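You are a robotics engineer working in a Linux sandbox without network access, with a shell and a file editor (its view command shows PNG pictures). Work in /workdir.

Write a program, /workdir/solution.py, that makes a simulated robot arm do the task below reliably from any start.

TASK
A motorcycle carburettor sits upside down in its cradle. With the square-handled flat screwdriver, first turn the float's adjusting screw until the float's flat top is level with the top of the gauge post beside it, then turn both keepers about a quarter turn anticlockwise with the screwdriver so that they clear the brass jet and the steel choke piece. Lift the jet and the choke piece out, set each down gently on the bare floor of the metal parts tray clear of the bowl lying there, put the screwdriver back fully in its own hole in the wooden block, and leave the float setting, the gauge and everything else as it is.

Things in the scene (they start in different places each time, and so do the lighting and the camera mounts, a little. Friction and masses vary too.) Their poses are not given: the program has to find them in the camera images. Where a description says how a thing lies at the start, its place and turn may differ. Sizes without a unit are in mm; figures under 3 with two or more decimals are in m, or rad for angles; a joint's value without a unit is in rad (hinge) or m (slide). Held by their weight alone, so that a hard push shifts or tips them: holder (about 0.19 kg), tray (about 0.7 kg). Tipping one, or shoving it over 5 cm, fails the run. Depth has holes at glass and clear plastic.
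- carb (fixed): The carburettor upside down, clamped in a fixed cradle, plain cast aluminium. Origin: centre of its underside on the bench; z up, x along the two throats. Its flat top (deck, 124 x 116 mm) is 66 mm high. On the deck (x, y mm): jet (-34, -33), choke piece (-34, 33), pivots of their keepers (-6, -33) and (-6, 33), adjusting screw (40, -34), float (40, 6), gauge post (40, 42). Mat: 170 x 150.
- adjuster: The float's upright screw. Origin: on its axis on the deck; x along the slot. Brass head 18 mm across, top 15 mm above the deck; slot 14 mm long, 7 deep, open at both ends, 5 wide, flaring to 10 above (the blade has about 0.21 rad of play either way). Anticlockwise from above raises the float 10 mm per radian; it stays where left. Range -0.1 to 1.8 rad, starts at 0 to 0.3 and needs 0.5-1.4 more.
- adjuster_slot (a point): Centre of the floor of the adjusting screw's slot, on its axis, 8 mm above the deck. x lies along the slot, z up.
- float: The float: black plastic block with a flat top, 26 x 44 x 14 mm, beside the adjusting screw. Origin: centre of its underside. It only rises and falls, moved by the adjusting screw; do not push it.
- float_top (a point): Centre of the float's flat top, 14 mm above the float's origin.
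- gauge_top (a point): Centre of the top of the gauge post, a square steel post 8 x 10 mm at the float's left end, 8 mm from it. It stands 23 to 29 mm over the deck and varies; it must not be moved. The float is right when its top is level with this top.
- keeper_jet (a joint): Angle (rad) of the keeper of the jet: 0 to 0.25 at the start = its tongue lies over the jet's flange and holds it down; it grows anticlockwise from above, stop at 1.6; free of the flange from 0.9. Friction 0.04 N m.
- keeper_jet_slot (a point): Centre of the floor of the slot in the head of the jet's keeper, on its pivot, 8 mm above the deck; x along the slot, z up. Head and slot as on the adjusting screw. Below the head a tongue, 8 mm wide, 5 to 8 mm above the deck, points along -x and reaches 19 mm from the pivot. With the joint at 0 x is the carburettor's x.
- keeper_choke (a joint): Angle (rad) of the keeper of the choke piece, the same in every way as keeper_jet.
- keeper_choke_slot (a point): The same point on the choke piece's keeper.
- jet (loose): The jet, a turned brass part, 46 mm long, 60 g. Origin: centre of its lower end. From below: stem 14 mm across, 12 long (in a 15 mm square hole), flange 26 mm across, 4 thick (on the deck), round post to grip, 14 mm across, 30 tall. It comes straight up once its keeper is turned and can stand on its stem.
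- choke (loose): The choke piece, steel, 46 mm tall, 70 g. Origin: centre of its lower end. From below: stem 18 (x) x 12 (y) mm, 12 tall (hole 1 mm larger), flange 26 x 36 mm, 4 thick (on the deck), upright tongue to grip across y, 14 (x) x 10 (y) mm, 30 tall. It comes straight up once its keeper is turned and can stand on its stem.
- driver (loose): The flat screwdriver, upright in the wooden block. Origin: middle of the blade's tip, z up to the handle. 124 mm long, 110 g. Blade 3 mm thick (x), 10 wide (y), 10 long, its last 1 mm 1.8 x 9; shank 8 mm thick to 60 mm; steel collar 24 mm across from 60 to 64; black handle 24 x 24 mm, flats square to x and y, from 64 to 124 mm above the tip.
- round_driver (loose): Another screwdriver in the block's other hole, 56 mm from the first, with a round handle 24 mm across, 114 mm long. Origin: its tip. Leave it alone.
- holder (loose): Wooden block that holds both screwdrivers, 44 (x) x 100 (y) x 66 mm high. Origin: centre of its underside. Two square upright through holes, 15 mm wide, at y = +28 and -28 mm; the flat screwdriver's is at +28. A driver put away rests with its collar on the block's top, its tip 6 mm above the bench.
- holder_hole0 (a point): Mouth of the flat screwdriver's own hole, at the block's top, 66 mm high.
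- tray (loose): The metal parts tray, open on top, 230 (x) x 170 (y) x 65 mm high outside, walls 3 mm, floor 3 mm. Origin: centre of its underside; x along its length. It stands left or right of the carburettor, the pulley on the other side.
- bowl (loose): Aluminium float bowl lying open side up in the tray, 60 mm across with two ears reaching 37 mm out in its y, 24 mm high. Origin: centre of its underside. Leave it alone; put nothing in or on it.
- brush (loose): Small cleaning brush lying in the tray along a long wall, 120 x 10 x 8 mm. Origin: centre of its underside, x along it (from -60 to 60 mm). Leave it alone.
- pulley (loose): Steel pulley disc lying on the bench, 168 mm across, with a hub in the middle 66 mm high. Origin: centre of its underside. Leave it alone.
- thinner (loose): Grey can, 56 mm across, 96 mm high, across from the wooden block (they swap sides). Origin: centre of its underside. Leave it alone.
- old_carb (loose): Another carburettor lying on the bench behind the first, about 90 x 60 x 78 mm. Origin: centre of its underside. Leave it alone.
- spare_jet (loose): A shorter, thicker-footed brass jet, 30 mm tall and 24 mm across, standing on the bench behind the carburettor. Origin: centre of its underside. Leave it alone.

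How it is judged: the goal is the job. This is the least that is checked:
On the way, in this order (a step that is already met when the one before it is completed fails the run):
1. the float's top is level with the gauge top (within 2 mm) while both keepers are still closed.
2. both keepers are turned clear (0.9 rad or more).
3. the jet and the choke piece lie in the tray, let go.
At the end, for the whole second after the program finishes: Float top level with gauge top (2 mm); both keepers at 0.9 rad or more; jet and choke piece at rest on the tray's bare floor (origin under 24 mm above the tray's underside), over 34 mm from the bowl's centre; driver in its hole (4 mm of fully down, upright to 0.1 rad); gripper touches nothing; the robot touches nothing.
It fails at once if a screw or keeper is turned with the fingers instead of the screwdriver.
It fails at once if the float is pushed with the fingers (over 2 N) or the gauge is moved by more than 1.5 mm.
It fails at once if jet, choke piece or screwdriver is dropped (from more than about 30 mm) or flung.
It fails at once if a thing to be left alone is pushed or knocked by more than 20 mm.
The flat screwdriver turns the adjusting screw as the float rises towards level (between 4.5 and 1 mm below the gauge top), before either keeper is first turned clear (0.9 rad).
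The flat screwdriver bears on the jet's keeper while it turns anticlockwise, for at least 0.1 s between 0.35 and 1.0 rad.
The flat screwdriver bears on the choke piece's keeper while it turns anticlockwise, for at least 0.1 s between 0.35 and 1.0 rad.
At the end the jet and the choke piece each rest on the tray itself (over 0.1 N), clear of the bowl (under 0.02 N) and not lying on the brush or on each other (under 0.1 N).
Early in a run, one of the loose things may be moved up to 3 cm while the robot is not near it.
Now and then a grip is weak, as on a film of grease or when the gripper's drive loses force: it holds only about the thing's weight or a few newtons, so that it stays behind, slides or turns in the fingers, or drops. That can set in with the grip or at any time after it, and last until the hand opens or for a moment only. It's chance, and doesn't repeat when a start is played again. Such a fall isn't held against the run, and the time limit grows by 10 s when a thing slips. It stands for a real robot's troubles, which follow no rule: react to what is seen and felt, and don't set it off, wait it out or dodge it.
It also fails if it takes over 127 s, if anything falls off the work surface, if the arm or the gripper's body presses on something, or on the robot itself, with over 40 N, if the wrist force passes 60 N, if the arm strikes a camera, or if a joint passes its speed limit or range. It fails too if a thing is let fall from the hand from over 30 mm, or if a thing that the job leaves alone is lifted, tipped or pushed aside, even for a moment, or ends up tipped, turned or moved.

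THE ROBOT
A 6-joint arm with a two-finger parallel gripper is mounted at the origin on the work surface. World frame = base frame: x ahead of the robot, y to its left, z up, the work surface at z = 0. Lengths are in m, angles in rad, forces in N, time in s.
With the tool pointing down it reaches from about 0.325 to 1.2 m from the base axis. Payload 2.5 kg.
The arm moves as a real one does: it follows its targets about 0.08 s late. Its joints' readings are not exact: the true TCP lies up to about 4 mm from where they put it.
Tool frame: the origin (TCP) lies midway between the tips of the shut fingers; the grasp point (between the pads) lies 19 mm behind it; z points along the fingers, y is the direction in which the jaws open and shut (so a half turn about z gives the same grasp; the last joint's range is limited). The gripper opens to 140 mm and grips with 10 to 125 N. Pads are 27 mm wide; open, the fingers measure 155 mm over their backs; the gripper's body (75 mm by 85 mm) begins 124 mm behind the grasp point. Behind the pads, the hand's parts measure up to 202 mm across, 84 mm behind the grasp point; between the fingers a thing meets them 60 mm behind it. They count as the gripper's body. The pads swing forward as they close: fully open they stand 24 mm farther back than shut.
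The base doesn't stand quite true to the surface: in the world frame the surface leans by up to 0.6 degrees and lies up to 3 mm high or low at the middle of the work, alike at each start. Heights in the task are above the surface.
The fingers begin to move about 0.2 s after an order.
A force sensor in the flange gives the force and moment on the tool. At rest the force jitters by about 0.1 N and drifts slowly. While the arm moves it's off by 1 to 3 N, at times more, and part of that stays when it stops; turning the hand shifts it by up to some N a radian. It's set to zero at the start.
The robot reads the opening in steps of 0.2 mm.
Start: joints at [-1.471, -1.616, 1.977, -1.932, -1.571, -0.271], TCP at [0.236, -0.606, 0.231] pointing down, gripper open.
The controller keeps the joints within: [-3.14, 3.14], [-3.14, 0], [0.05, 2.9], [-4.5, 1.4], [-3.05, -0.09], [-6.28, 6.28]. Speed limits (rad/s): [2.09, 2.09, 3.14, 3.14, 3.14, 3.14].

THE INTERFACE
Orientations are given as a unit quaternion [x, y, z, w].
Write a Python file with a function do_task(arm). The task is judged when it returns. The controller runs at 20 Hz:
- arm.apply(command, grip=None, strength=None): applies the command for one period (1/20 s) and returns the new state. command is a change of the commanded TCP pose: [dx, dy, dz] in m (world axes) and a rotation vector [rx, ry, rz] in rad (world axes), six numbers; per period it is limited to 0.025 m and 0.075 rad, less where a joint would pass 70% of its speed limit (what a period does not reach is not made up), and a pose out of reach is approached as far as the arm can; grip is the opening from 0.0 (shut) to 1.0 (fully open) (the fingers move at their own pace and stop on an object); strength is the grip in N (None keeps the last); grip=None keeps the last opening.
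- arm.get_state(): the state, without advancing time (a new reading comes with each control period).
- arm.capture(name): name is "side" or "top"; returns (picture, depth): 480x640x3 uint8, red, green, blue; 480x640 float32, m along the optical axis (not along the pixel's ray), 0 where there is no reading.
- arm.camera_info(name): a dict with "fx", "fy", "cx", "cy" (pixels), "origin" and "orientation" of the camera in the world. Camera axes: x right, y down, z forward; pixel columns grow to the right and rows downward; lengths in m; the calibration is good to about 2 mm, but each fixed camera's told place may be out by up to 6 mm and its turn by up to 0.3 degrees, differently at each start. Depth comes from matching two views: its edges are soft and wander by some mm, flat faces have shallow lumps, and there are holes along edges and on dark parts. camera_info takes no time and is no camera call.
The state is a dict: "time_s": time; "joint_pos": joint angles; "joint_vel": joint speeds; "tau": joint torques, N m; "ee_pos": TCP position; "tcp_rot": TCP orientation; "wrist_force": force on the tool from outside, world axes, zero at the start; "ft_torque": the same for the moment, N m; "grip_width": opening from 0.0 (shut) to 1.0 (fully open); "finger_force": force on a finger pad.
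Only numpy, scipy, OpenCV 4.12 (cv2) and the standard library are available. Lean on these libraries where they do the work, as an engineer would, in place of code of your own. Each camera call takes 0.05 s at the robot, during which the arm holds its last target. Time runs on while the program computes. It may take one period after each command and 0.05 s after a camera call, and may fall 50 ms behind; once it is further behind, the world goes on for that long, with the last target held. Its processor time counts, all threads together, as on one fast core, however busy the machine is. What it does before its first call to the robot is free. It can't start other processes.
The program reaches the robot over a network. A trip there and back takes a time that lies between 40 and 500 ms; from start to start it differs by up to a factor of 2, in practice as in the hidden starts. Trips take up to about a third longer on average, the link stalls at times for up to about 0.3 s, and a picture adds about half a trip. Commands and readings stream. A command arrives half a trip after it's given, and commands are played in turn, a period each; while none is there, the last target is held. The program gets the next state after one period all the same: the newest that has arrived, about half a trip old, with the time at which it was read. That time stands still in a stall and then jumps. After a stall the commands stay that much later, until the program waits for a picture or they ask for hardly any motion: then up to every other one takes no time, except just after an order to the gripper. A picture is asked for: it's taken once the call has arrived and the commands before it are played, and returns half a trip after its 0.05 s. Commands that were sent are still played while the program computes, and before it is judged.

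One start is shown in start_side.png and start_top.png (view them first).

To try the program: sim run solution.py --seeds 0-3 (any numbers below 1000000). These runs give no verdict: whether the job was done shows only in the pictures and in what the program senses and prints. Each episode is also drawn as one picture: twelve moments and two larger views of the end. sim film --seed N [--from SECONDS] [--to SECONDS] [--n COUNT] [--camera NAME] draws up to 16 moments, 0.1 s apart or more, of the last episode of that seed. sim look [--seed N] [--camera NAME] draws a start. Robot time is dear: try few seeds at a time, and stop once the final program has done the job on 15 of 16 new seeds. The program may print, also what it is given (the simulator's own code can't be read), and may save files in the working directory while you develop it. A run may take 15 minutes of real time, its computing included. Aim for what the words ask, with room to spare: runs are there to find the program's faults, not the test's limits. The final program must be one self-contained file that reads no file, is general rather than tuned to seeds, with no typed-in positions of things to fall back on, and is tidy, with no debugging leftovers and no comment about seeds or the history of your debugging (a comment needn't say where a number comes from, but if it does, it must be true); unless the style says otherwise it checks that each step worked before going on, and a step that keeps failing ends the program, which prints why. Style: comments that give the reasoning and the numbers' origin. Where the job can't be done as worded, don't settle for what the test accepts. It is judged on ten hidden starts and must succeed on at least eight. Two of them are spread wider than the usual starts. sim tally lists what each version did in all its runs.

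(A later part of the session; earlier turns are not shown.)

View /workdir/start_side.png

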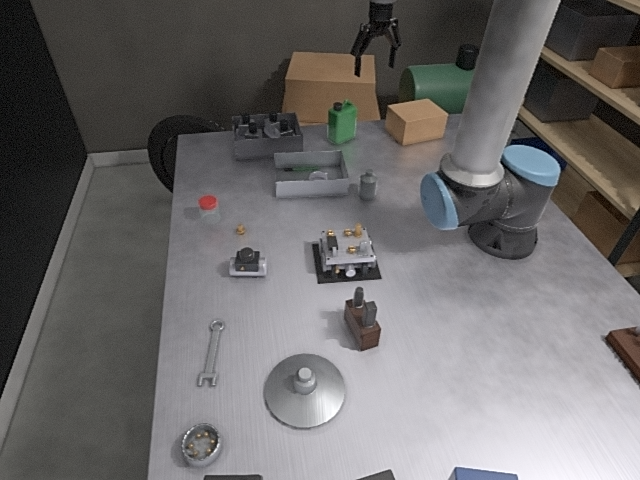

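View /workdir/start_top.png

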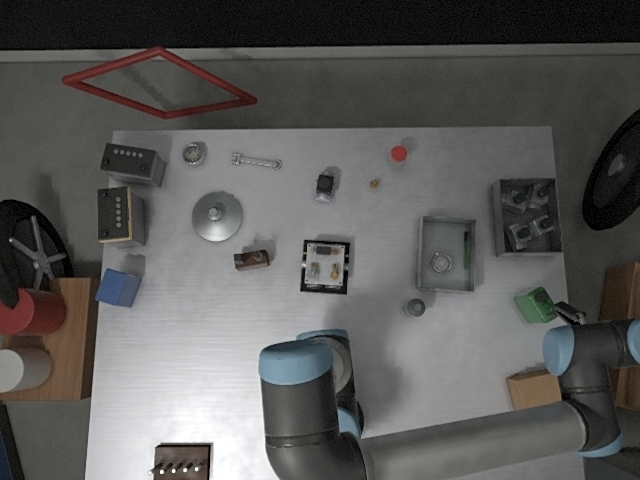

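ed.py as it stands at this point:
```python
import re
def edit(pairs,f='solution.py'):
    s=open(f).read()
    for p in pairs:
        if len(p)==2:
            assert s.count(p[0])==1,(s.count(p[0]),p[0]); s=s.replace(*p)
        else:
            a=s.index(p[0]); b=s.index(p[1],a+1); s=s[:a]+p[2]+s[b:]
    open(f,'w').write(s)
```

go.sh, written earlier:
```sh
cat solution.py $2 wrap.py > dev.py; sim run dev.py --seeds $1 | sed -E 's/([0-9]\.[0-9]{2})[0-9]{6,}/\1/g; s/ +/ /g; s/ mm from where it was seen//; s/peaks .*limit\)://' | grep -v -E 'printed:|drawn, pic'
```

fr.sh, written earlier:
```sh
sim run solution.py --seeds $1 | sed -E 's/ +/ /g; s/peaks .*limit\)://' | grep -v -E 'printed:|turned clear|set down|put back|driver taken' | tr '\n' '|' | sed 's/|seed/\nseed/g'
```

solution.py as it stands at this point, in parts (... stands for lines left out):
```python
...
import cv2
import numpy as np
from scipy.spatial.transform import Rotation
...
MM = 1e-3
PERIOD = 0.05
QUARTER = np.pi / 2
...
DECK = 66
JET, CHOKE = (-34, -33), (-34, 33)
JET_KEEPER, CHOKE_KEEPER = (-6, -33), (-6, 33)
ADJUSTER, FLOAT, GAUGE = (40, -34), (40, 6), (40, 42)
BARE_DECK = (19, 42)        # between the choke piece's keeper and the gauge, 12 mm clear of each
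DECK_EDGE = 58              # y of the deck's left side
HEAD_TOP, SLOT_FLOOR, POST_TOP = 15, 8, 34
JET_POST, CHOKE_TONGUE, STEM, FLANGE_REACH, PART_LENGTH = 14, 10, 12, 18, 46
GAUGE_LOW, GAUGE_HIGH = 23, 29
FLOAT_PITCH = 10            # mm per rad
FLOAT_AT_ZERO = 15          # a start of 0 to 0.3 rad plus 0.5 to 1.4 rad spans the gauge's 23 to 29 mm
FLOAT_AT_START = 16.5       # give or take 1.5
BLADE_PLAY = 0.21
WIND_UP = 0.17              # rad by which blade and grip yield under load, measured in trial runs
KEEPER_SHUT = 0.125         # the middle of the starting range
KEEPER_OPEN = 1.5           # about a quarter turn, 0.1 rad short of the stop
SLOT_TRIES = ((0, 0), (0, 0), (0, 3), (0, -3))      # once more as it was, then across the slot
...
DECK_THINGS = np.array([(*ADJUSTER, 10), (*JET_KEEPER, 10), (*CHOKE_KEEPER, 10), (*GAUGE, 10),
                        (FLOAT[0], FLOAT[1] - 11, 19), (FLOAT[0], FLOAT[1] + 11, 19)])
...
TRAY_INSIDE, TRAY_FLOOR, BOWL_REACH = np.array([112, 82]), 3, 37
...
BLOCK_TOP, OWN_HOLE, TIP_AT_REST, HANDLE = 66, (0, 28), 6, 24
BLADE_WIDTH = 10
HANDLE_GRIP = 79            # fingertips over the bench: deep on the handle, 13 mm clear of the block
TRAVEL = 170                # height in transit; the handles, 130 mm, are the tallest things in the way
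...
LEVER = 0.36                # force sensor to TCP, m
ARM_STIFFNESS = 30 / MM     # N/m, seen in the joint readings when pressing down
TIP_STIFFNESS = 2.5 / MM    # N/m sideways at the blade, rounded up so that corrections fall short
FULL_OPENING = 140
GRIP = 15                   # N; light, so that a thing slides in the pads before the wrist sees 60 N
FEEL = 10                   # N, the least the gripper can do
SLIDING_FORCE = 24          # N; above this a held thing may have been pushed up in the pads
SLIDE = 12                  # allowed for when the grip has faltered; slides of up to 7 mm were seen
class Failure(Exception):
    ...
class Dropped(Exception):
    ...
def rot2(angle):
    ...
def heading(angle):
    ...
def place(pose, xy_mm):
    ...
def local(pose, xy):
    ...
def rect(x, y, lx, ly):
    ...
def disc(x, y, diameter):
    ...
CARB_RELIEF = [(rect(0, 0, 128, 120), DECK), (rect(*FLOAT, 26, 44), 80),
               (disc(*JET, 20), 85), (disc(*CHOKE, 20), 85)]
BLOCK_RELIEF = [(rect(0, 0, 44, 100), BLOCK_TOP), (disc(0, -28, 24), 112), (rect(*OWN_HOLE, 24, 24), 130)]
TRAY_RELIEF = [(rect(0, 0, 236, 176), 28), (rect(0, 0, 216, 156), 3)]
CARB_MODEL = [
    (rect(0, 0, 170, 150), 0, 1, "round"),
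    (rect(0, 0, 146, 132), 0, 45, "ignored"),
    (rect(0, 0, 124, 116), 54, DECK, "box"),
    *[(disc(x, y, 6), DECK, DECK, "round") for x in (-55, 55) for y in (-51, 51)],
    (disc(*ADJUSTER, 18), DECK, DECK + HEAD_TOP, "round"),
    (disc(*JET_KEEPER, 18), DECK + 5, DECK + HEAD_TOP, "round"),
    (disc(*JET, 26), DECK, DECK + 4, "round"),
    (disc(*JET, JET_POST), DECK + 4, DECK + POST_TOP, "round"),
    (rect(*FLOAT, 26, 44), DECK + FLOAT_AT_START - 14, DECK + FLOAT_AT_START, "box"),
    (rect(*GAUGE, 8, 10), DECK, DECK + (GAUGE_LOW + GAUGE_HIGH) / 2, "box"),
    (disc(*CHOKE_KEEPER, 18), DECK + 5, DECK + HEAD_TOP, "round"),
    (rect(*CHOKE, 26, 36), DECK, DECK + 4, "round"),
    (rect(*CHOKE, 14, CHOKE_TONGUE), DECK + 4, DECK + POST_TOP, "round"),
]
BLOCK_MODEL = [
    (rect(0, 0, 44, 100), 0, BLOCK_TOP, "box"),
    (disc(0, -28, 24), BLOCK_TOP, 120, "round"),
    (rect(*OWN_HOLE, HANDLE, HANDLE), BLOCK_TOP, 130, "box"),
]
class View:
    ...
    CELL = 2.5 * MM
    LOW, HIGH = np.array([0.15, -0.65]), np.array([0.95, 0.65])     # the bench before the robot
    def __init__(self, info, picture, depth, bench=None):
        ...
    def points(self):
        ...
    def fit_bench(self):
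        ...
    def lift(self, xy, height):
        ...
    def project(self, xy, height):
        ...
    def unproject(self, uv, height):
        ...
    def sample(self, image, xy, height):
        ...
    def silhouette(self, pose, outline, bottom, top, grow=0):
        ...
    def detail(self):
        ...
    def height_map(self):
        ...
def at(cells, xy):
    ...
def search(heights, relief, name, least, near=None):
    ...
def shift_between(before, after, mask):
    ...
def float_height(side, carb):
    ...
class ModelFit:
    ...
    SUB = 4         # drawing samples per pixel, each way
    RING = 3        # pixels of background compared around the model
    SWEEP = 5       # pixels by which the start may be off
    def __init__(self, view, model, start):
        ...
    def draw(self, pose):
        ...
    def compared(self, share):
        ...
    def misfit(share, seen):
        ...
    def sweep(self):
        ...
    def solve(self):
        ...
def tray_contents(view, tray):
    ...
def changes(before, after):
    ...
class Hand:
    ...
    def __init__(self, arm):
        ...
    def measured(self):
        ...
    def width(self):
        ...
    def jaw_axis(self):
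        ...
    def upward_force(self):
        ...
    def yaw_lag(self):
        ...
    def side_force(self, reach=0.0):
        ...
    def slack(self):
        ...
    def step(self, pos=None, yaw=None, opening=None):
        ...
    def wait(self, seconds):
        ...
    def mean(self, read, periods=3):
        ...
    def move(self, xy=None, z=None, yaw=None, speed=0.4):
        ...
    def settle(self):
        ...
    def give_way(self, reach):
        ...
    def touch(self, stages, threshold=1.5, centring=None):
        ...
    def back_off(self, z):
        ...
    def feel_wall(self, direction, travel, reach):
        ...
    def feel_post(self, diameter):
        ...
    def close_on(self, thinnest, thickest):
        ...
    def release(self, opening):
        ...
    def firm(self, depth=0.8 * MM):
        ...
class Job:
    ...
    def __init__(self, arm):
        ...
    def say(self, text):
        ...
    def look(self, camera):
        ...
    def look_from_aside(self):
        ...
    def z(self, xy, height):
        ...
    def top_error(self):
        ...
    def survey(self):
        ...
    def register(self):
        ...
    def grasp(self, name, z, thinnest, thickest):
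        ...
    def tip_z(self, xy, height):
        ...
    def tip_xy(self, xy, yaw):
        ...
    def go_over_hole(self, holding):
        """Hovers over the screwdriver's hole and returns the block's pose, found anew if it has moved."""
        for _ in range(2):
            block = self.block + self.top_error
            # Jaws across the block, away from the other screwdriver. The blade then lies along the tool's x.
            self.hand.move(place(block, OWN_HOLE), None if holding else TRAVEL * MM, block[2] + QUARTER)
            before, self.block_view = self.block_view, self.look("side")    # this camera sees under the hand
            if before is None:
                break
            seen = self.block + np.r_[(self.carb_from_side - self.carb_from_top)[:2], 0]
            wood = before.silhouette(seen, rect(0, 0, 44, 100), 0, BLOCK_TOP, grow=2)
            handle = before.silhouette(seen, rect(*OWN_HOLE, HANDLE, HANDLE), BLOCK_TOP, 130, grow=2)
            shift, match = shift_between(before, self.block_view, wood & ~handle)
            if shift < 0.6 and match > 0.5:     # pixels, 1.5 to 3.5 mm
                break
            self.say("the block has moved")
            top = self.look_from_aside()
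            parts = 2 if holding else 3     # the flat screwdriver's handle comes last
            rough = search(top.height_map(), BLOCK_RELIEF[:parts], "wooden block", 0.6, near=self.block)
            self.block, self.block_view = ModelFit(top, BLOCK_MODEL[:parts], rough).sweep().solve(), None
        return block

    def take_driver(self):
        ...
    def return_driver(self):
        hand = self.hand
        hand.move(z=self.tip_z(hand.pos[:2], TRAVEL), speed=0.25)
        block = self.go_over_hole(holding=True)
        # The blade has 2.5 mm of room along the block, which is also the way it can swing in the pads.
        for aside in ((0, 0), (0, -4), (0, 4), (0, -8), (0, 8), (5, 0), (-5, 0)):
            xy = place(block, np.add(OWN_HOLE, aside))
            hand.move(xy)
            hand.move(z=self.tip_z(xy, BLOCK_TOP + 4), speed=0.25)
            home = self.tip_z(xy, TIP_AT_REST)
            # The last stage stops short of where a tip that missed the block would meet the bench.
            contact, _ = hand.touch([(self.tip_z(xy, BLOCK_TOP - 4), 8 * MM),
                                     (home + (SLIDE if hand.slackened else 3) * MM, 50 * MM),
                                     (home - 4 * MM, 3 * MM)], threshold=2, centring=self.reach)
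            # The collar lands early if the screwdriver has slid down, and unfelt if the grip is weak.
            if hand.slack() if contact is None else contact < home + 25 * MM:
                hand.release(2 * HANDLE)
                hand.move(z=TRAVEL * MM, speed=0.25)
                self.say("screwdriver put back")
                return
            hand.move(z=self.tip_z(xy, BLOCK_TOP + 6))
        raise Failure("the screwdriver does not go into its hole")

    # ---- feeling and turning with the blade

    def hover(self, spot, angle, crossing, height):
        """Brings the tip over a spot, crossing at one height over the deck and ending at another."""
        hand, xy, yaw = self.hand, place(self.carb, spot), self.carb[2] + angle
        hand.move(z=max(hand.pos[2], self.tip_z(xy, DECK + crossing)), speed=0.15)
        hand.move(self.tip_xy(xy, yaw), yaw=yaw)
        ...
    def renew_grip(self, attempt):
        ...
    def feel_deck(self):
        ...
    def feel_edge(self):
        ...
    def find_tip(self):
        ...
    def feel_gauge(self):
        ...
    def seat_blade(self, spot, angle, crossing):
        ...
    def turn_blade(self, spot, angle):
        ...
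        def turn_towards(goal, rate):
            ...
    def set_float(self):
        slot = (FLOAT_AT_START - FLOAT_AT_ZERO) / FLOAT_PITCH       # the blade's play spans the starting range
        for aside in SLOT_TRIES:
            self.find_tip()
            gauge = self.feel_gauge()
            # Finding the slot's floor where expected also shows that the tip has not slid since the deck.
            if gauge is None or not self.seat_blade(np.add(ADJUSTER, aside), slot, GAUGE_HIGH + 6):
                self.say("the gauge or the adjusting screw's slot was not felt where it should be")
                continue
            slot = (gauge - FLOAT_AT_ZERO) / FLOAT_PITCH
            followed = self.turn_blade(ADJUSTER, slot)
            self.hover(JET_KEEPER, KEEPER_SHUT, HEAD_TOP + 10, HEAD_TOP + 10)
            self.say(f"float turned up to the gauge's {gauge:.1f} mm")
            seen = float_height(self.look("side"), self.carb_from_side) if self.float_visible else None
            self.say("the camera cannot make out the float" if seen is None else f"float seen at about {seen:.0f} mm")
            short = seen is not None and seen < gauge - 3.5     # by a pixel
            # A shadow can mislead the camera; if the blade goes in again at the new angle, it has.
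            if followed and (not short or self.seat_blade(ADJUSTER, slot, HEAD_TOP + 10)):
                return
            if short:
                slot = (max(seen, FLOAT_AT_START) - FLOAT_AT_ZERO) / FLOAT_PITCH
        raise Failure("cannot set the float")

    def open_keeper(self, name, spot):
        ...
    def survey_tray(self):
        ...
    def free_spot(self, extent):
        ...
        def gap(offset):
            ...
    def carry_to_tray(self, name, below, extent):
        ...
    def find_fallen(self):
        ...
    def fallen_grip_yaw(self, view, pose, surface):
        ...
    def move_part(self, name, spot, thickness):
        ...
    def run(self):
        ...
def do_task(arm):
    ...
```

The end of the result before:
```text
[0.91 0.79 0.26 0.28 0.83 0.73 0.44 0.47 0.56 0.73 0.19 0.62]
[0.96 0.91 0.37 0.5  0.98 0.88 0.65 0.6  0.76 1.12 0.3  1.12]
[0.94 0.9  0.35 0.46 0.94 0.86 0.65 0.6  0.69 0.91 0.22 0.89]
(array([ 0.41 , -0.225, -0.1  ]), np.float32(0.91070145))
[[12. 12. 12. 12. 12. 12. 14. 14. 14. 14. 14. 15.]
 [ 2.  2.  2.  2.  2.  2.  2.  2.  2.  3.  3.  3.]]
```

```bash
cd /workdir; python3 -m pyflakes solution.py; awk 'length>120' solution.py; sh fr.sh 200-207 | grep -v drawn | sed "s/float turned up to the gauge's/gauge/"
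```

```text
seed 200: ran (89.98 s, 0.24 s of it while the program computed)|  {'wrist_N': 16.36, 'joint_speed': 0.47}| 40.4 s gauge 23.4 mm| 40.4 s float seen at about 24 mm| 88.4 s done
seed 201: ran (87.83 s, 0.28 s of it while the program computed)|  {'wrist_N': 12.48, 'joint_speed': 0.47}| 37.7 s gauge 26.6 mm| 37.7 s float seen at about 26 mm| 86.3 s done
seed 202: ran (88.15 s, 0.29 s of it while the program computed)|  {'wrist_N': 12.95, 'joint_speed': 0.53}| 38.0 s gauge 28.4 mm| 38.0 s float seen at about 28 mm| 86.5 s done
seed 203: ran (108.94 s, 0.31 s of it while the program computed)|  {'wrist_N': 28.93, 'joint_speed': 0.47}| 38.7 s gauge 26.8 mm| 38.7 s float seen at about 26 mm| 56.1 s the block has moved| 107.4 s done
seed 204: ran (91.92 s, 0.25 s of it while the program computed)|  {'wrist_N': 14.0, 'joint_speed': 0.47}| 39.7 s gauge 24.5 mm| 39.7 s float seen at about 25 mm| 90.3 s done
seed 205: ran (93.92 s, 0.42 s of it while the program computed)|  {'wrist_N': 15.87, 'joint_speed': 0.47}| 38.0 s gauge 28.8 mm| 38.0 s float seen at about 29 mm| 92.3 s done
seed 206: ran (89.3 s, 0.33 s of it while the program computed)|  {'wrist_N': 14.79, 'joint_speed': 0.48}| 40.1 s gauge 23.3 mm| 40.1 s float seen at about 22 mm| 87.7 s done
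seed 207: ran (89.87 s, 0.33 s of it while the program computed)|  {'wrist_N': 13.31, 'joint_speed': 0.49}| 39.1 s gauge 23.3 mm| 39.1 s float seen at about 24 mm| 88.3 s done
```

```bash
cd /workdir; ls pics | grep 203; sim film --seed 203 --from 54 --to 86 --n 16; sim tally | tail -3
```

```text
film_92_203.png
picture: /workdir/pics/part_0_203.png
version 14, dev.py: 3 runs, on seeds 17-19; peak wrist force 28 N, highest fall 0 mm, largest shift of a thing to be left alone 0 mm
version 15, solution.py: 8 runs, on seeds 100-107; peak wrist force 22 N, highest fall 0 mm, largest shift of a thing to be left alone 0 mm
version 16, solution.py as it stands: 8 runs, on seeds 200-207; peak wrist force 29 N, highest fall 0 mm, largest shift of a thing to be left alone 2 mm
```

View /workdir/pics/part_0_203.png

View /workdir/pics/film_92_203.png

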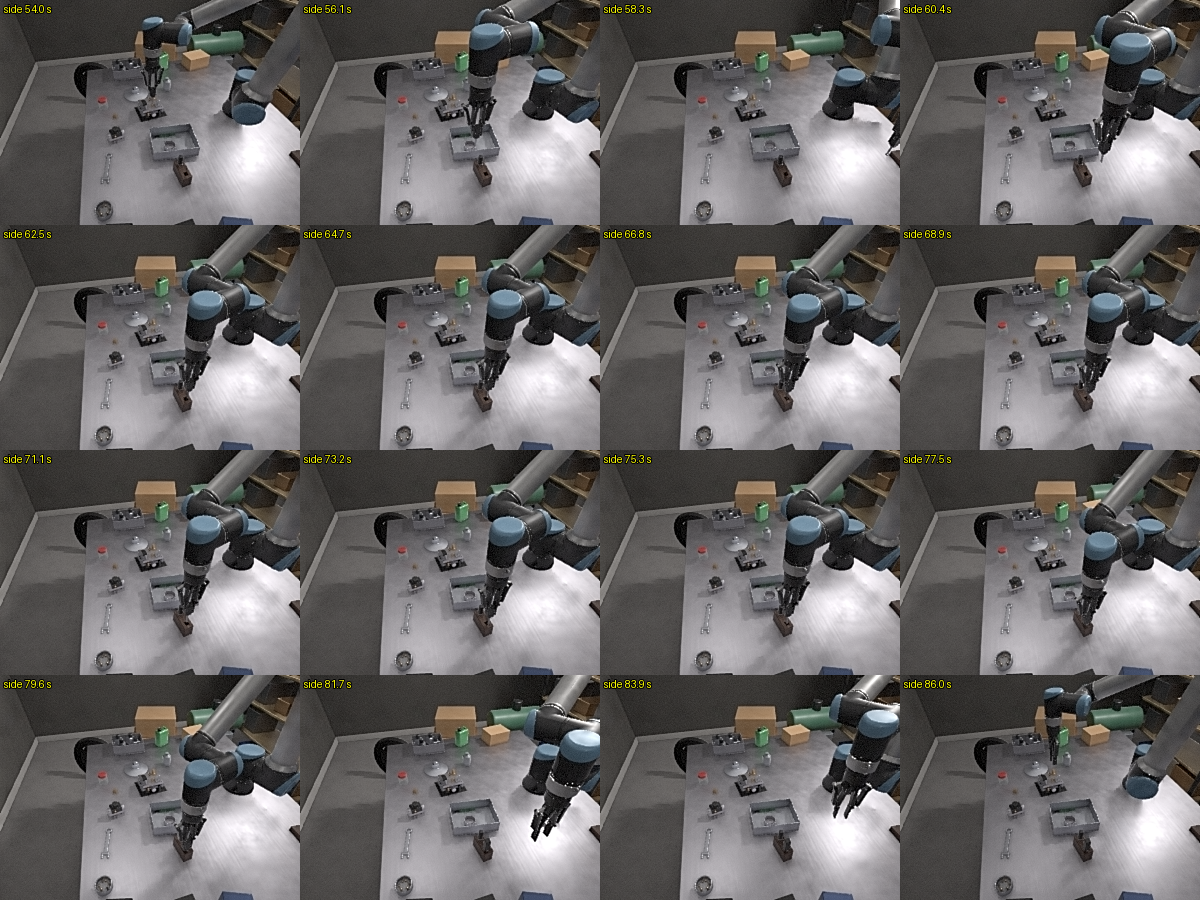

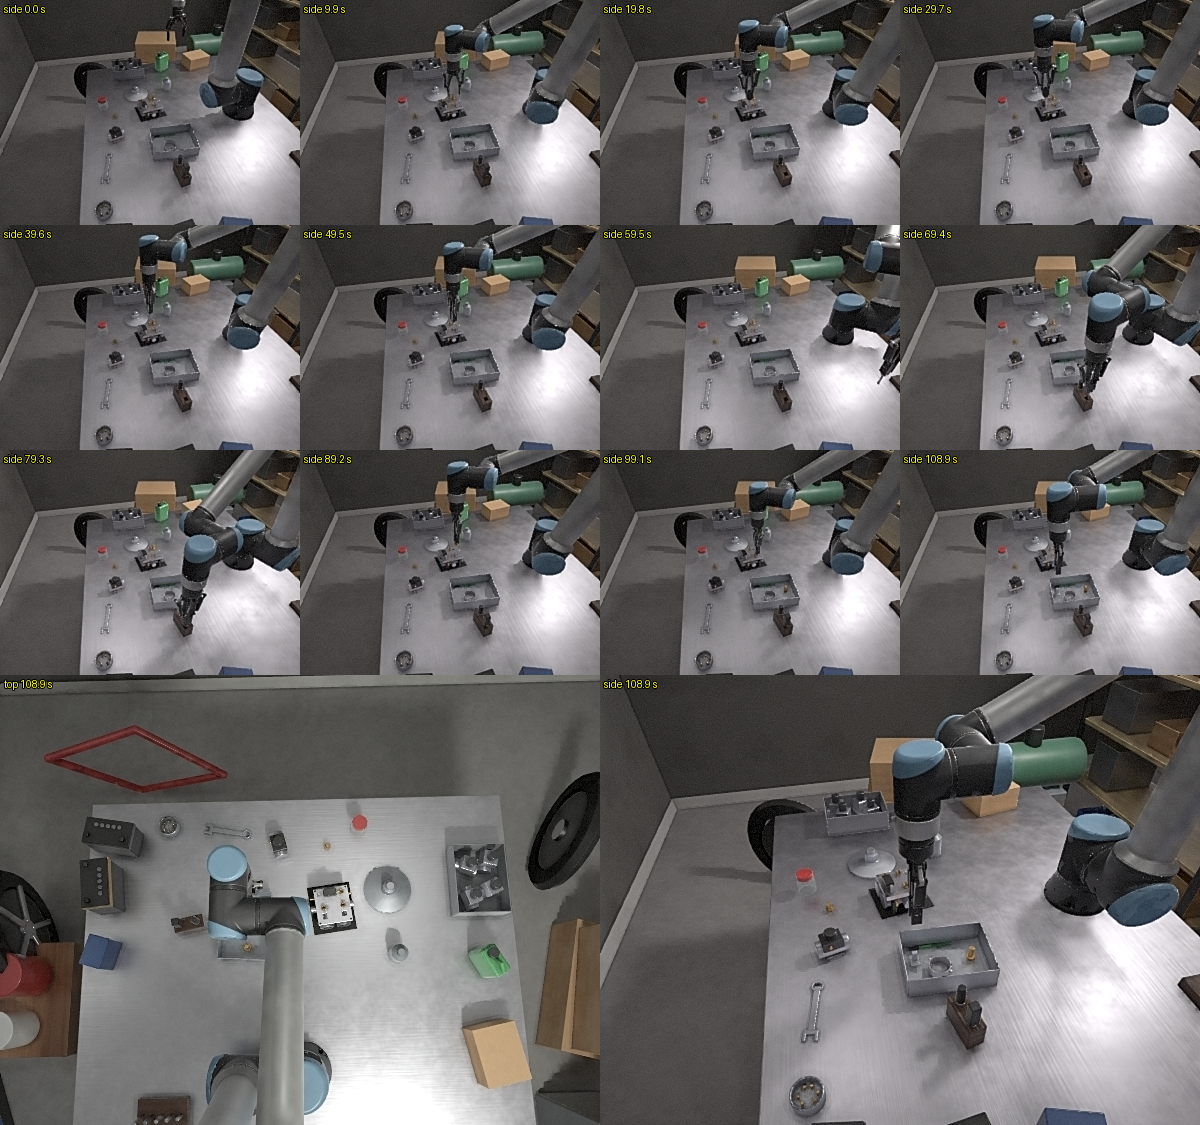

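```bash
cd /workdir; python3 - <<'E'
from ed import edit
edit([
("""            if shift < 0.6 and match > 0.5:     # pixels, 1.5 to 3.5 mm
""","""            # A pixel is 2 to 6 mm. Gripping can draw the block a few mm towards the hand, and then the
            # place where the screwdriver came out is still the best guess at its hole.
            if shift < (2.5 if holding else 0.6) and match > 0.5:
"""),
("        # The blade has 2.5 mm of room","        raise Failure(\"the screwdriver does not go",'''        # The blade has 2.5 mm of room along the block, which is also the way it can swing in the pads.
        tries = [(0, 0), (0, -4), (0, 4), (0, -8), (0, 8), (6, 0), (-6, 0)]
        entered = False
        while tries:
            x, y = tries.pop(0)
            xy = place(block, np.add(OWN_HOLE, (x, y)))
            hand.move(xy)
            hand.move(z=self.tip_z(xy, BLOCK_TOP + 3), speed=0.25)
            home = self.tip_z(xy, TIP_AT_REST)
            # Slowly until the shank, 10 mm up, is in. The last stage stops short of where a tip
            # that missed the block would meet the bench.
            contact, _ = hand.touch([(self.tip_z(xy, BLOCK_TOP - 13), 6 * MM),
                                     (home + (SLIDE if hand.slackened else 3) * MM, 50 * MM),
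                                     (home - 4 * MM, 3 * MM)], threshold=2, centring=self.reach)
            # The collar lands early if the screwdriver has slid down, and unfelt if the grip is weak.
            if hand.slack() if contact is None else contact < home + 25 * MM:
                hand.release(2 * HANDLE)
                hand.move(z=TRAVEL * MM, speed=0.25)
                self.say("screwdriver put back")
                return
            self.say("the screwdriver caught on the block")
            if not entered and contact is not None and contact < self.tip_z(xy, BLOCK_TOP - 5):
                entered = True      # the thin blade went in and the shank did not: it is off across the block
                tries = [(x + 3.5, y), (x - 3.5, y)] + tries
            hand.move(z=self.tip_z(xy, BLOCK_TOP + 5))
'''),
])
E
python3 -m pyflakes solution.py; sh go.sh 203 | tail -14
```

```text
 38.9 s float seen at about 26 mm
 seat_blad 1.6/14N
 46.3 s jet's keeper turned clear
 seat_blad 1.5/12N
 54.1 s choke piece's keeper turned clear
 return_dr 3.2/11N
 64.9 s screwdriver put back
 carry_to_ 5.3/12N
 80.5 s jet set down
 carry_to_ 5.7/10N
 91.5 s choke piece set down
 91.9 s done
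 force dips []
1 run
```

```bash
cd /workdir; sh fr.sh 300-307 | grep -v drawn | sed "s/float turned up to the gauge's/gauge/"
```

```text
seed 300: ran (92.52 s, 0.25 s of it while the program computed)|  {'wrist_N': 16.75, 'joint_speed': 0.47}| 40.5 s gauge 23.7 mm| 40.5 s float seen at about 24 mm| 90.9 s done
seed 301: ran (95.82 s, 0.4 s of it while the program computed)|  {'wrist_N': 16.53, 'joint_speed': 0.56}| 40.5 s gauge 25.8 mm| 40.5 s float seen at about 24 mm| 94.2 s done
seed 302: ran (98.09 s, 0.23 s of it while the program computed)|  {'wrist_N': 24.1, 'joint_speed': 0.54}| 36.8 s gauge 27.8 mm| 36.8 s float seen at about 28 mm| 68.0 s no firm grip on the jet| 81.4 s the choke piece has left the fingers| 96.5 s done
seed 303: ran (93.52 s, 0.27 s of it while the program computed)|  {'wrist_N': 16.5, 'joint_speed': 0.47}| 41.1 s gauge 23.0 mm| 41.1 s float seen at about 22 mm| 91.9 s done
seed 304: ran (105.93 s, 0.27 s of it while the program computed)|  {'wrist_N': 22.44, 'joint_speed': 0.64}| 15.0 s no firm grip on the screwdriver| 40.8 s gauge 25.3 mm| 40.8 s float seen at about 24 mm| 82.5 s the choke piece has left the fingers| 89.8 s the choke piece has left the fingers| 104.4 s done
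seed 305: ran (99.99 s, 0.29 s of it while the program computed)|  {'wrist_N': 20.03, 'joint_speed': 0.48}| 16.4 s no firm grip on the screwdriver| 44.7 s gauge 25.3 mm| 44.7 s the camera cannot make out the float| 98.3 s done
seed 306: ran (95.51 s, 0.26 s of it while the program computed)|  {'wrist_N': 16.46, 'joint_speed': 0.63}| 42.6 s gauge 24.0 mm| 42.6 s float seen at about 23 mm| 93.9 s done
seed 307: ran (92.48 s, 0.38 s of it while the program computed)|  {'wrist_N': 16.85, 'joint_speed': 0.48}| 38.9 s gauge 26.1 mm| 38.9 s float seen at about 26 mm| 90.9 s done
```

```bash
cd /workdir; sim tally | tail -1; sim film --seed 304 --from 79.5 --to 91 --n 16; sim film --seed 302 --from 79.5 --to 88 --n 12; ls pics | grep -E '_30[24]'
```

```text
version 18, solution.py as it stands: 8 runs, on seeds 300-307; peak wrist force 24 N, highest fall 0 mm, largest shift of a thing to be left alone 0 mm
picture: /workdir/pics/part_1_304.png
picture: /workdir/pics/part_2_302.png
film_101_302.png
film_101_304.png
part_1_304.png
part_2_302.png
```

View /workdir/pics/part_1_304.png

View /workdir/pics/film_101_304.png

View /workdir/pics/film_101_302.png

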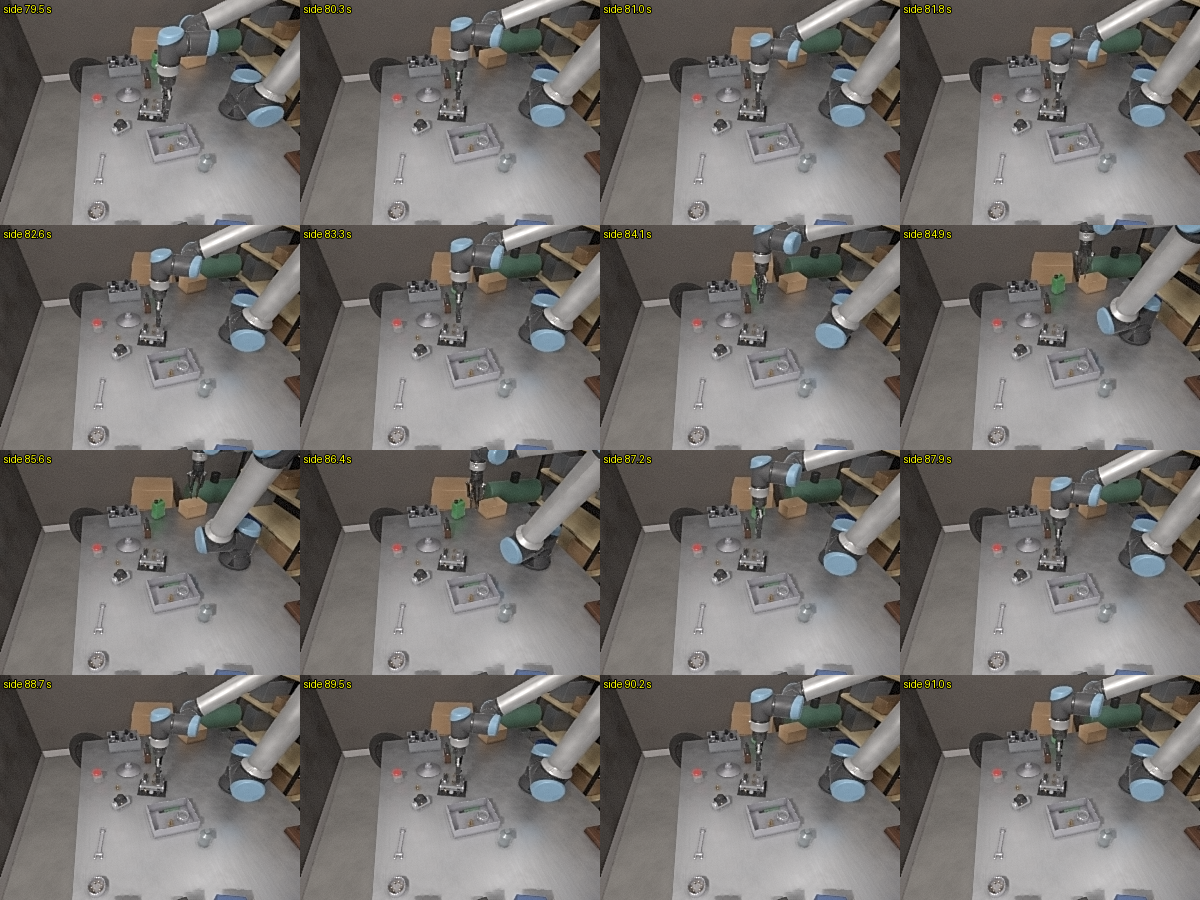

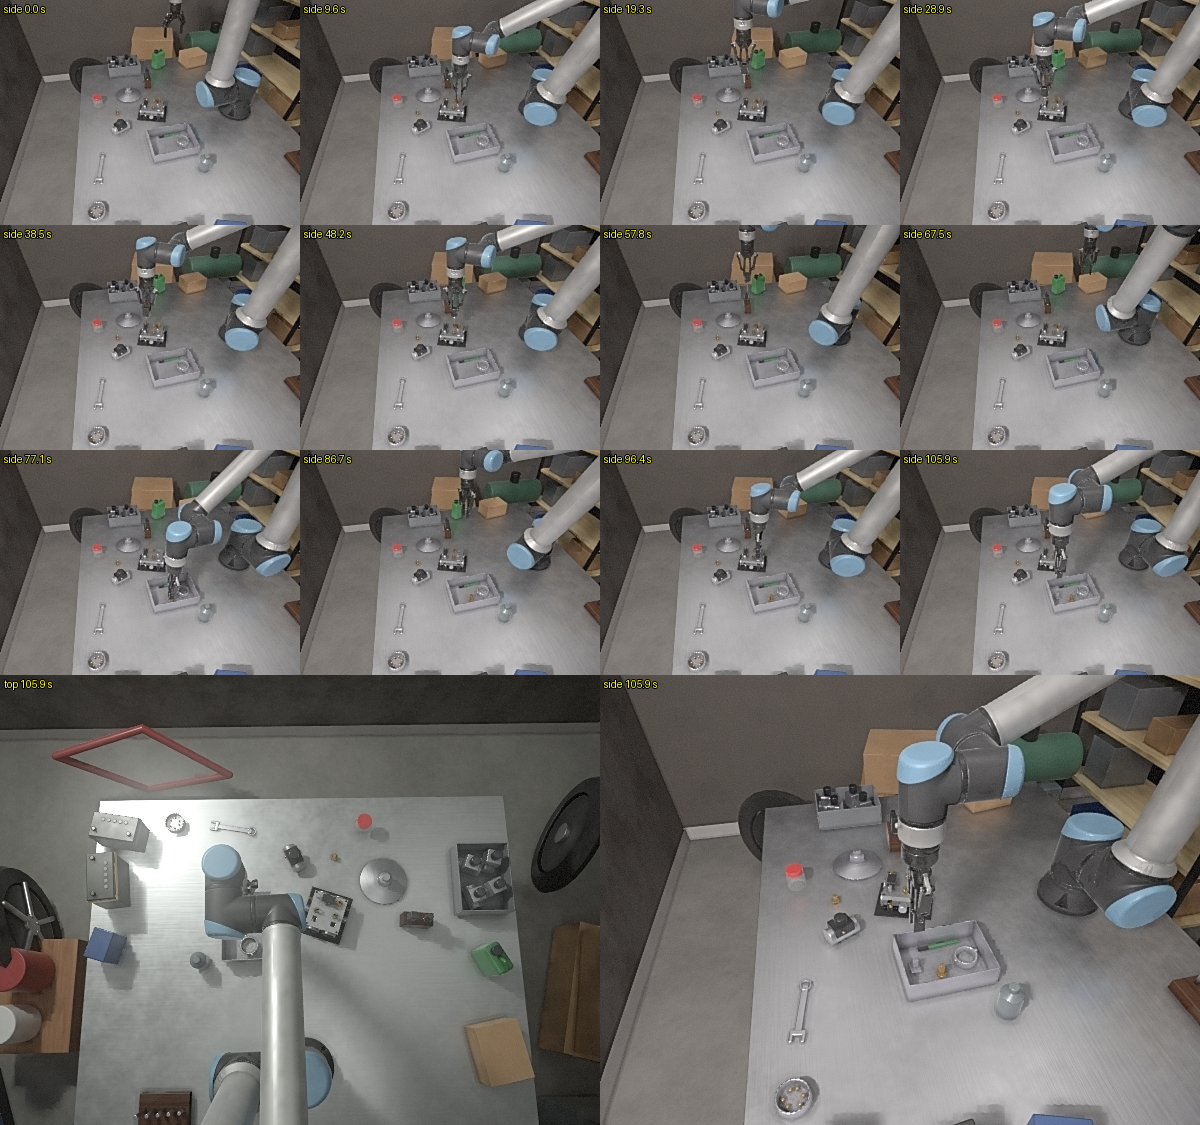

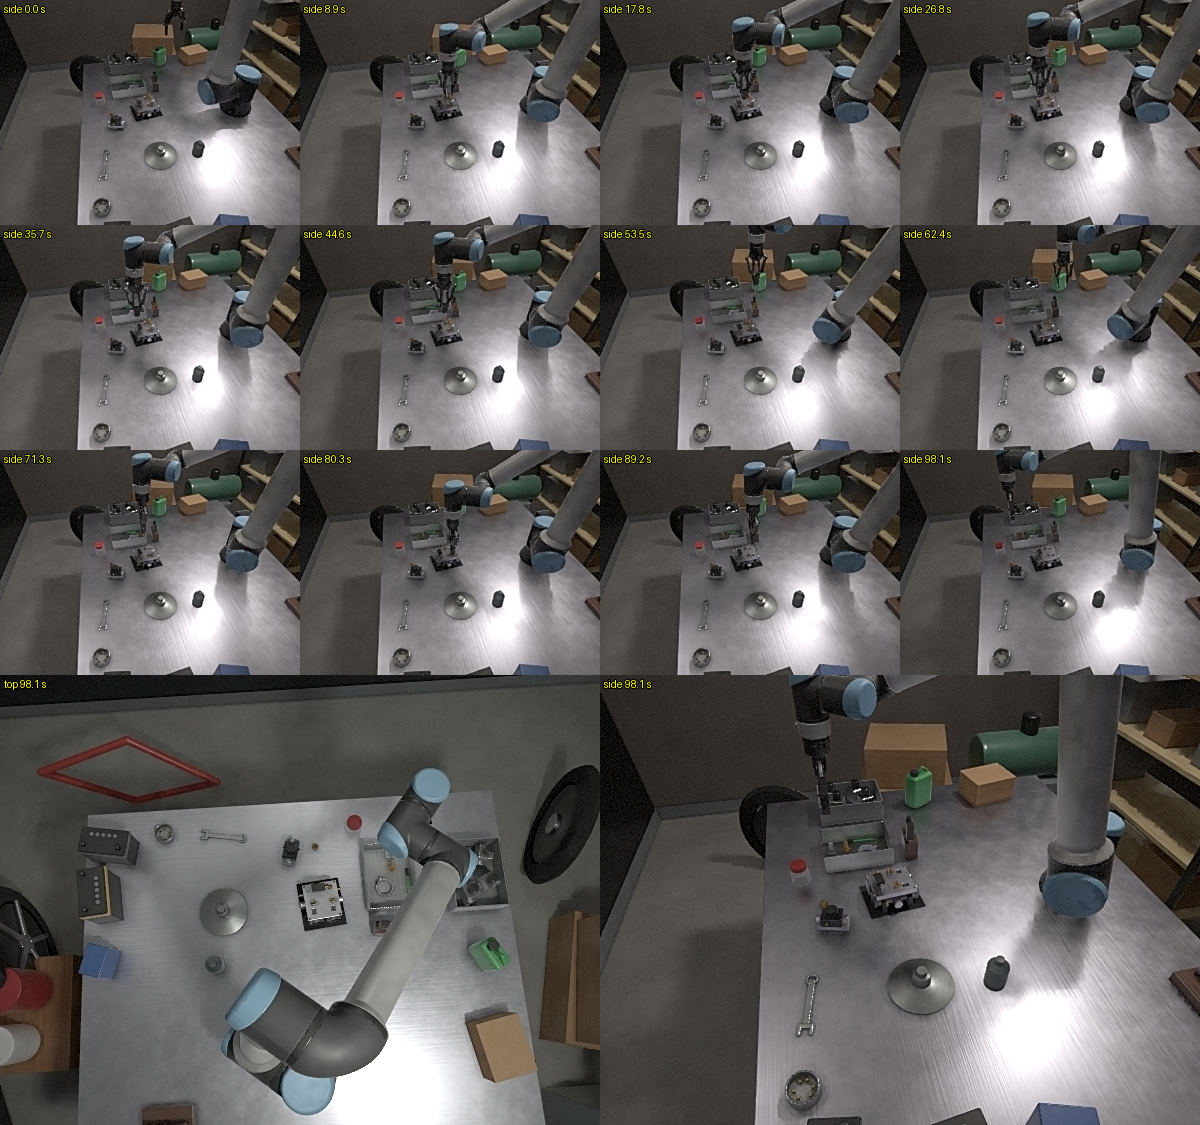

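```bash
cd /workdir; sh fr.sh 308-315 | grep -v drawn | sed "s/float turned up to the gauge's/gauge/"; sim tally | tail -1; python3 - <<'E'
import cv2,glob,numpy as np,os
ims=[]
for s in range(300,316):
    f=max(glob.glob(f'/workdir/pics/film_*_{s}.png'),key=os.path.getmtime); im=cv2.imread(f)[675:].astype(float)
    a,b=im[150:310,150:460],im[130:390,780:1050]
    g=lambda x,h:cv2.resize(np.clip((x/np.percentile(x,90))**.8*210,0,255).astype(np.uint8),None,fx=h/x.shape[0],fy=h/x.shape[0],interpolation=cv2.INTER_CUBIC)
    o=g(b,450); cv2.putText(o,str(s),(5,25),0,.8,(0,255,255),2); ims.append(o)
cv2.imwrite('/workdir/o.png',np.vstack([np.hstack(ims[i:i+4]) for i in range(0,16,4)]))
E
```

View /workdir/o.png

```text
seed 308: ran (96.62 s, 0.34 s of it while the program computed)|  {'wrist_N': 15.75, 'joint_speed': 0.6}| 38.1 s gauge 26.0 mm| 38.1 s float seen at about 22 mm| 95.1 s done
seed 309: ran (95.05 s, 0.32 s of it while the program computed)|  {'wrist_N': 19.58, 'joint_speed': 0.63}| 39.7 s gauge 24.3 mm| 39.7 s float seen at about 24 mm| 93.4 s done
seed 310: ran (87.89 s, 0.28 s of it while the program computed)|  {'wrist_N': 16.7, 'joint_speed': 0.48}| 38.6 s gauge 26.3 mm| 38.6 s float seen at about 26 mm| 86.4 s done
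seed 311: ran (91.88 s, 0.33 s of it while the program computed)|  {'wrist_N': 18.78, 'joint_speed': 0.48}| 38.6 s gauge 25.2 mm| 38.6 s float seen at about 26 mm| 80.6 s no firm grip on the choke piece| 90.3 s done
seed 312: ran (85.38 s, 0.35 s of it while the program computed)|  {'wrist_N': 17.16, 'joint_speed': 0.63}| 36.0 s gauge 27.6 mm| 36.0 s float seen at about 27 mm| 83.8 s done
seed 313: ran (96.67 s, 0.33 s of it while the program computed)|  {'wrist_N': 15.61, 'joint_speed': 0.54}| 41.9 s gauge 24.1 mm| 41.9 s float seen at about 26 mm| 95.0 s done
seed 314: ran (90.1 s, 0.23 s of it while the program computed)|  {'wrist_N': 20.16, 'joint_speed': 0.48}| 37.5 s gauge 28.9 mm| 37.5 s float seen at about 28 mm| 88.5 s done
seed 315: ran (86.15 s, 0.33 s of it while the program computed)|  {'wrist_N': 15.95, 'joint_speed': 0.52}| 35.8 s gauge 28.2 mm| 35.8 s float seen at about 28 mm| 84.6 s done
version 18, solution.py as it stands: 16 runs, on seeds 300-315; peak wrist force 24 N, highest fall 0 mm, largest shift of a thing to be left alone 0 mm
```

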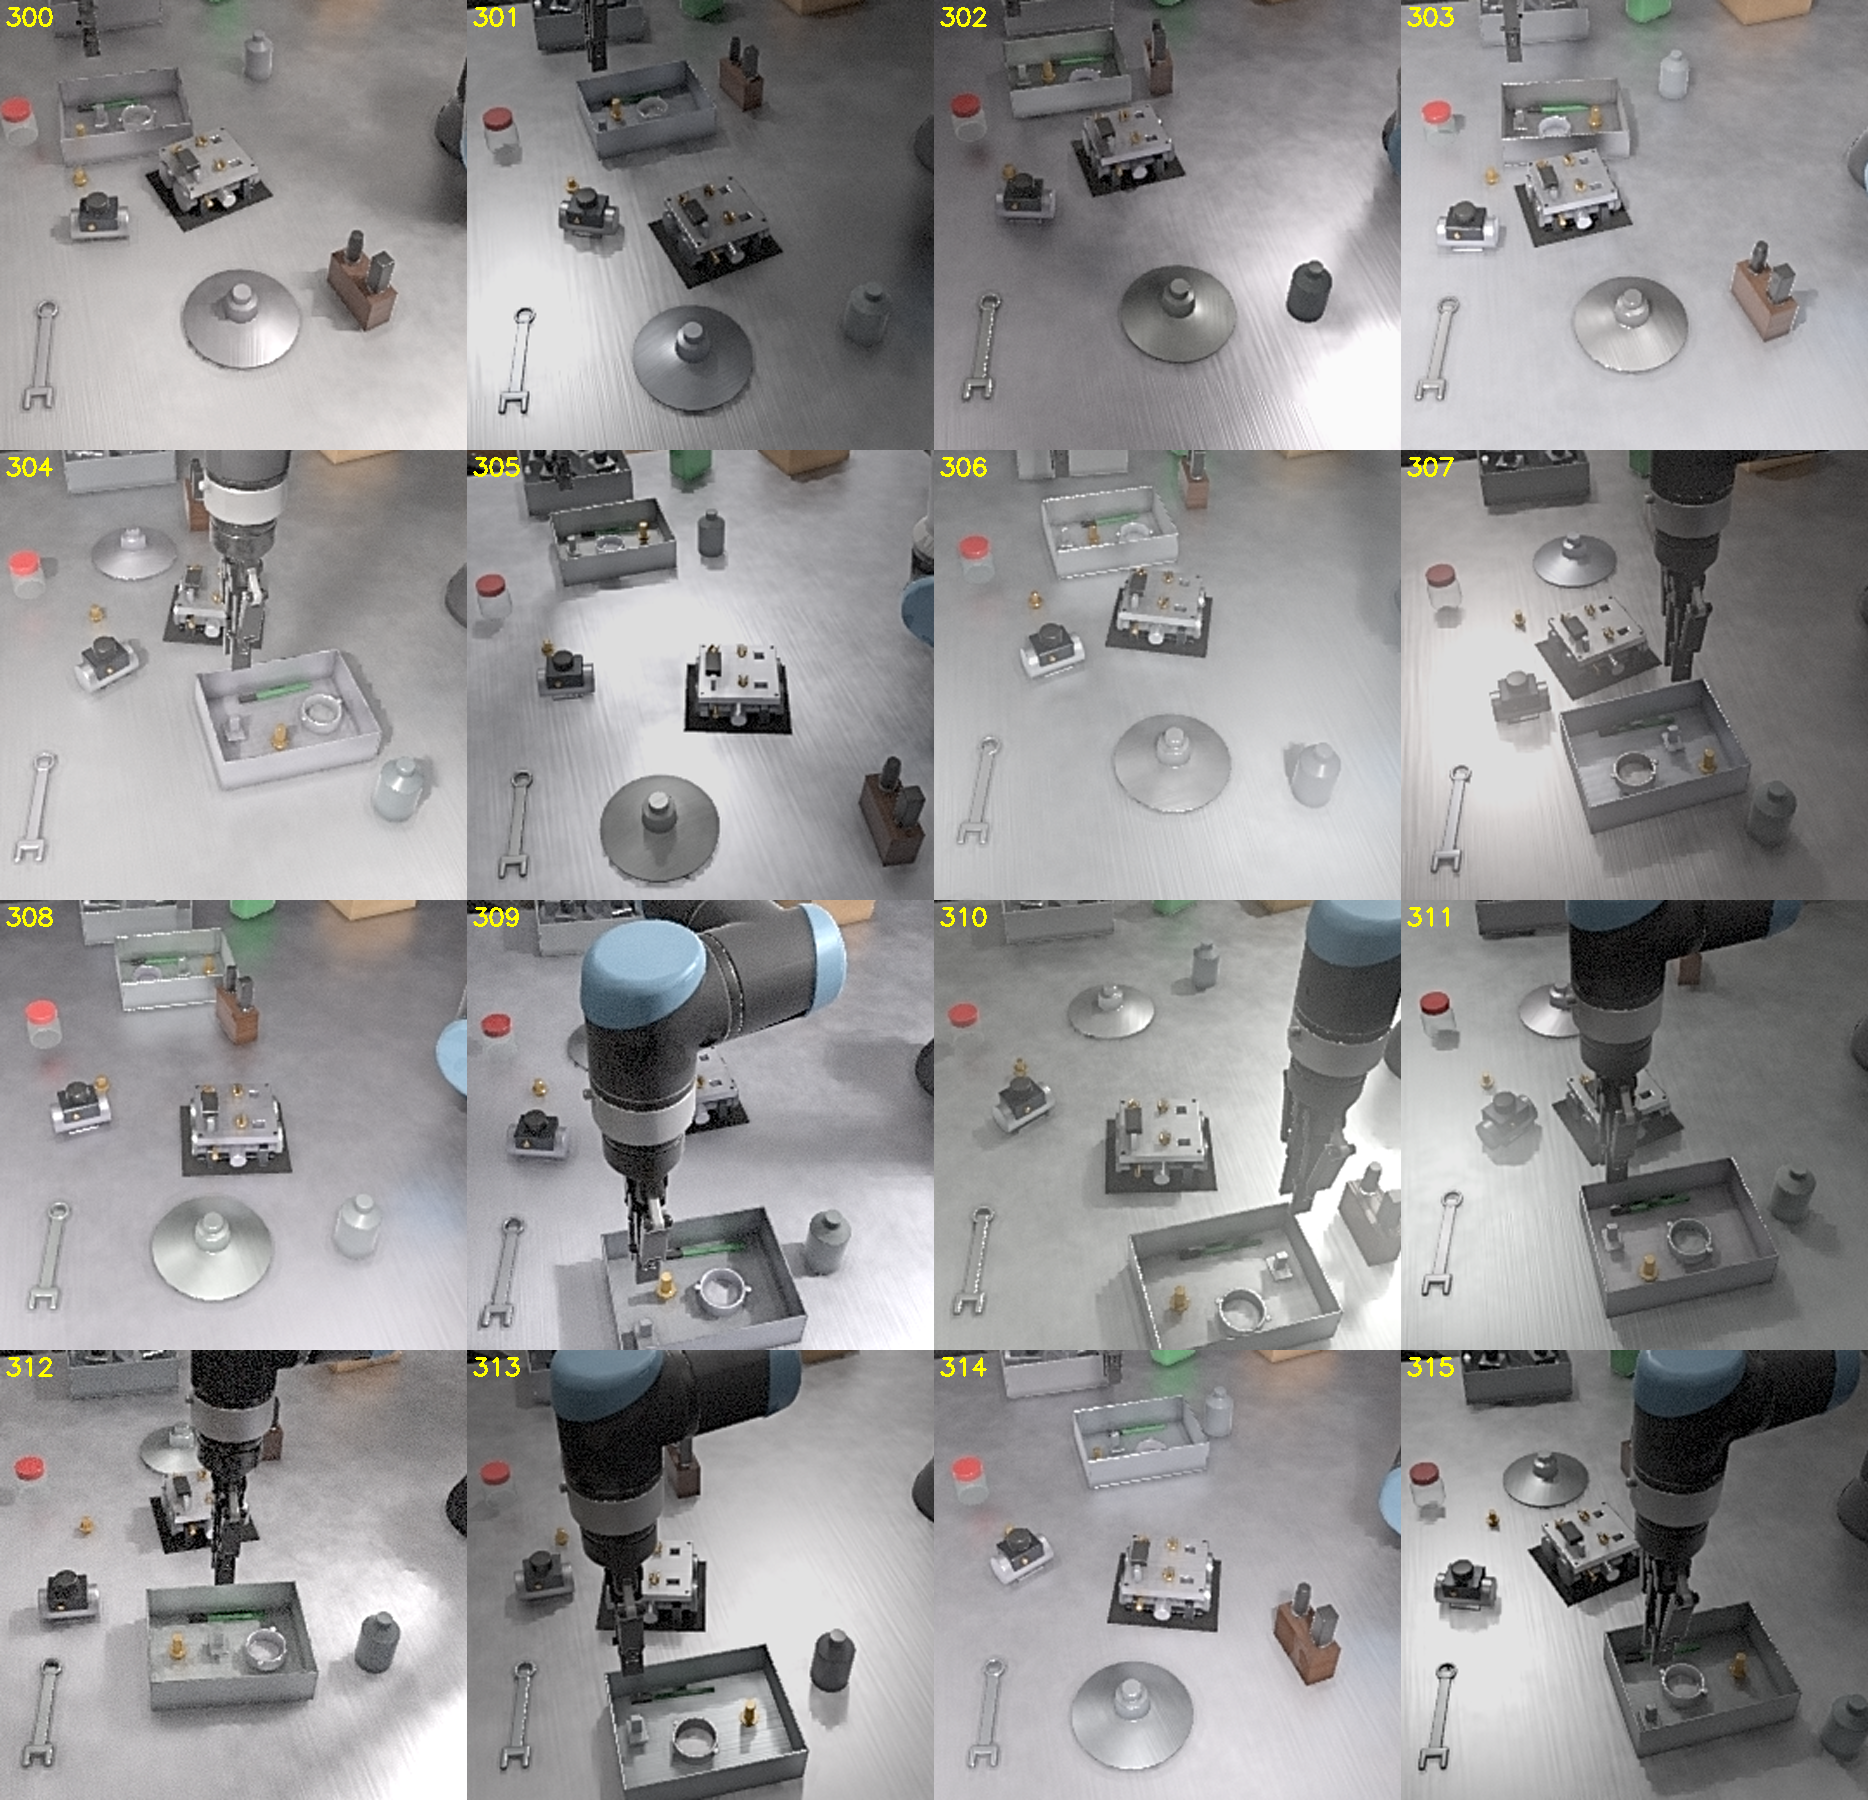

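```bash
cd /workdir; cat >> truth.py <<'E'
_ok1=Job.open_keeper
def _ok2(self,name,spot):
    xy=self.hover(FLOAT,0,33,self._g+2); c,p=self.hand.touch([(self.tip_z(xy,DECK+19),1.2*MM)],threshold=1.0)
    raise Failure(f'TRUTH float {(c-self.tip_z(xy,DECK))/MM:.2f}')
Job.open_keeper=_ok2
E
sh go.sh 308 truth.py | grep -E 'float |seat_bl' | grep -v raise; mkdir -p dev; for f in *.py *.sh *.pk *.log o.*; do [ $f = solution.py ] || mv $f dev/; done; rm -rf logs data __pycache__; ls; sim tally | tail -3; grep -n -i -E 'seed|open\(|pickle|print' solution.py
```

```text
 seat_blad 1.3/12N
 38.1 s float turned up to the gauge's 26.0 mm
 38.1 s float seen at about 22 mm
 seat_blad 1.3/12N
 program.Failure: TRUTH float 26.04
 47.0 s stopped: TRUTH float 26.04
dev
pics
solution.py
start_side.png
start_top.png
version 17, dev.py: 1 runs, on seeds 203; peak wrist force 13 N, highest fall 0 mm, largest shift of a thing to be left alone 0 mm
version 18, solution.py as it stands: 16 runs, on seeds 300-315; peak wrist force 24 N, highest fall 0 mm, largest shift of a thing to be left alone 0 mm
version 19, dev.py: 1 runs, on seeds 308; peak wrist force 13 N, highest fall 0 mm, largest shift of a thing to be left alone 0 mm
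632:        print(f"{self.hand.state['time_s']:5.1f} s  {text}")
```

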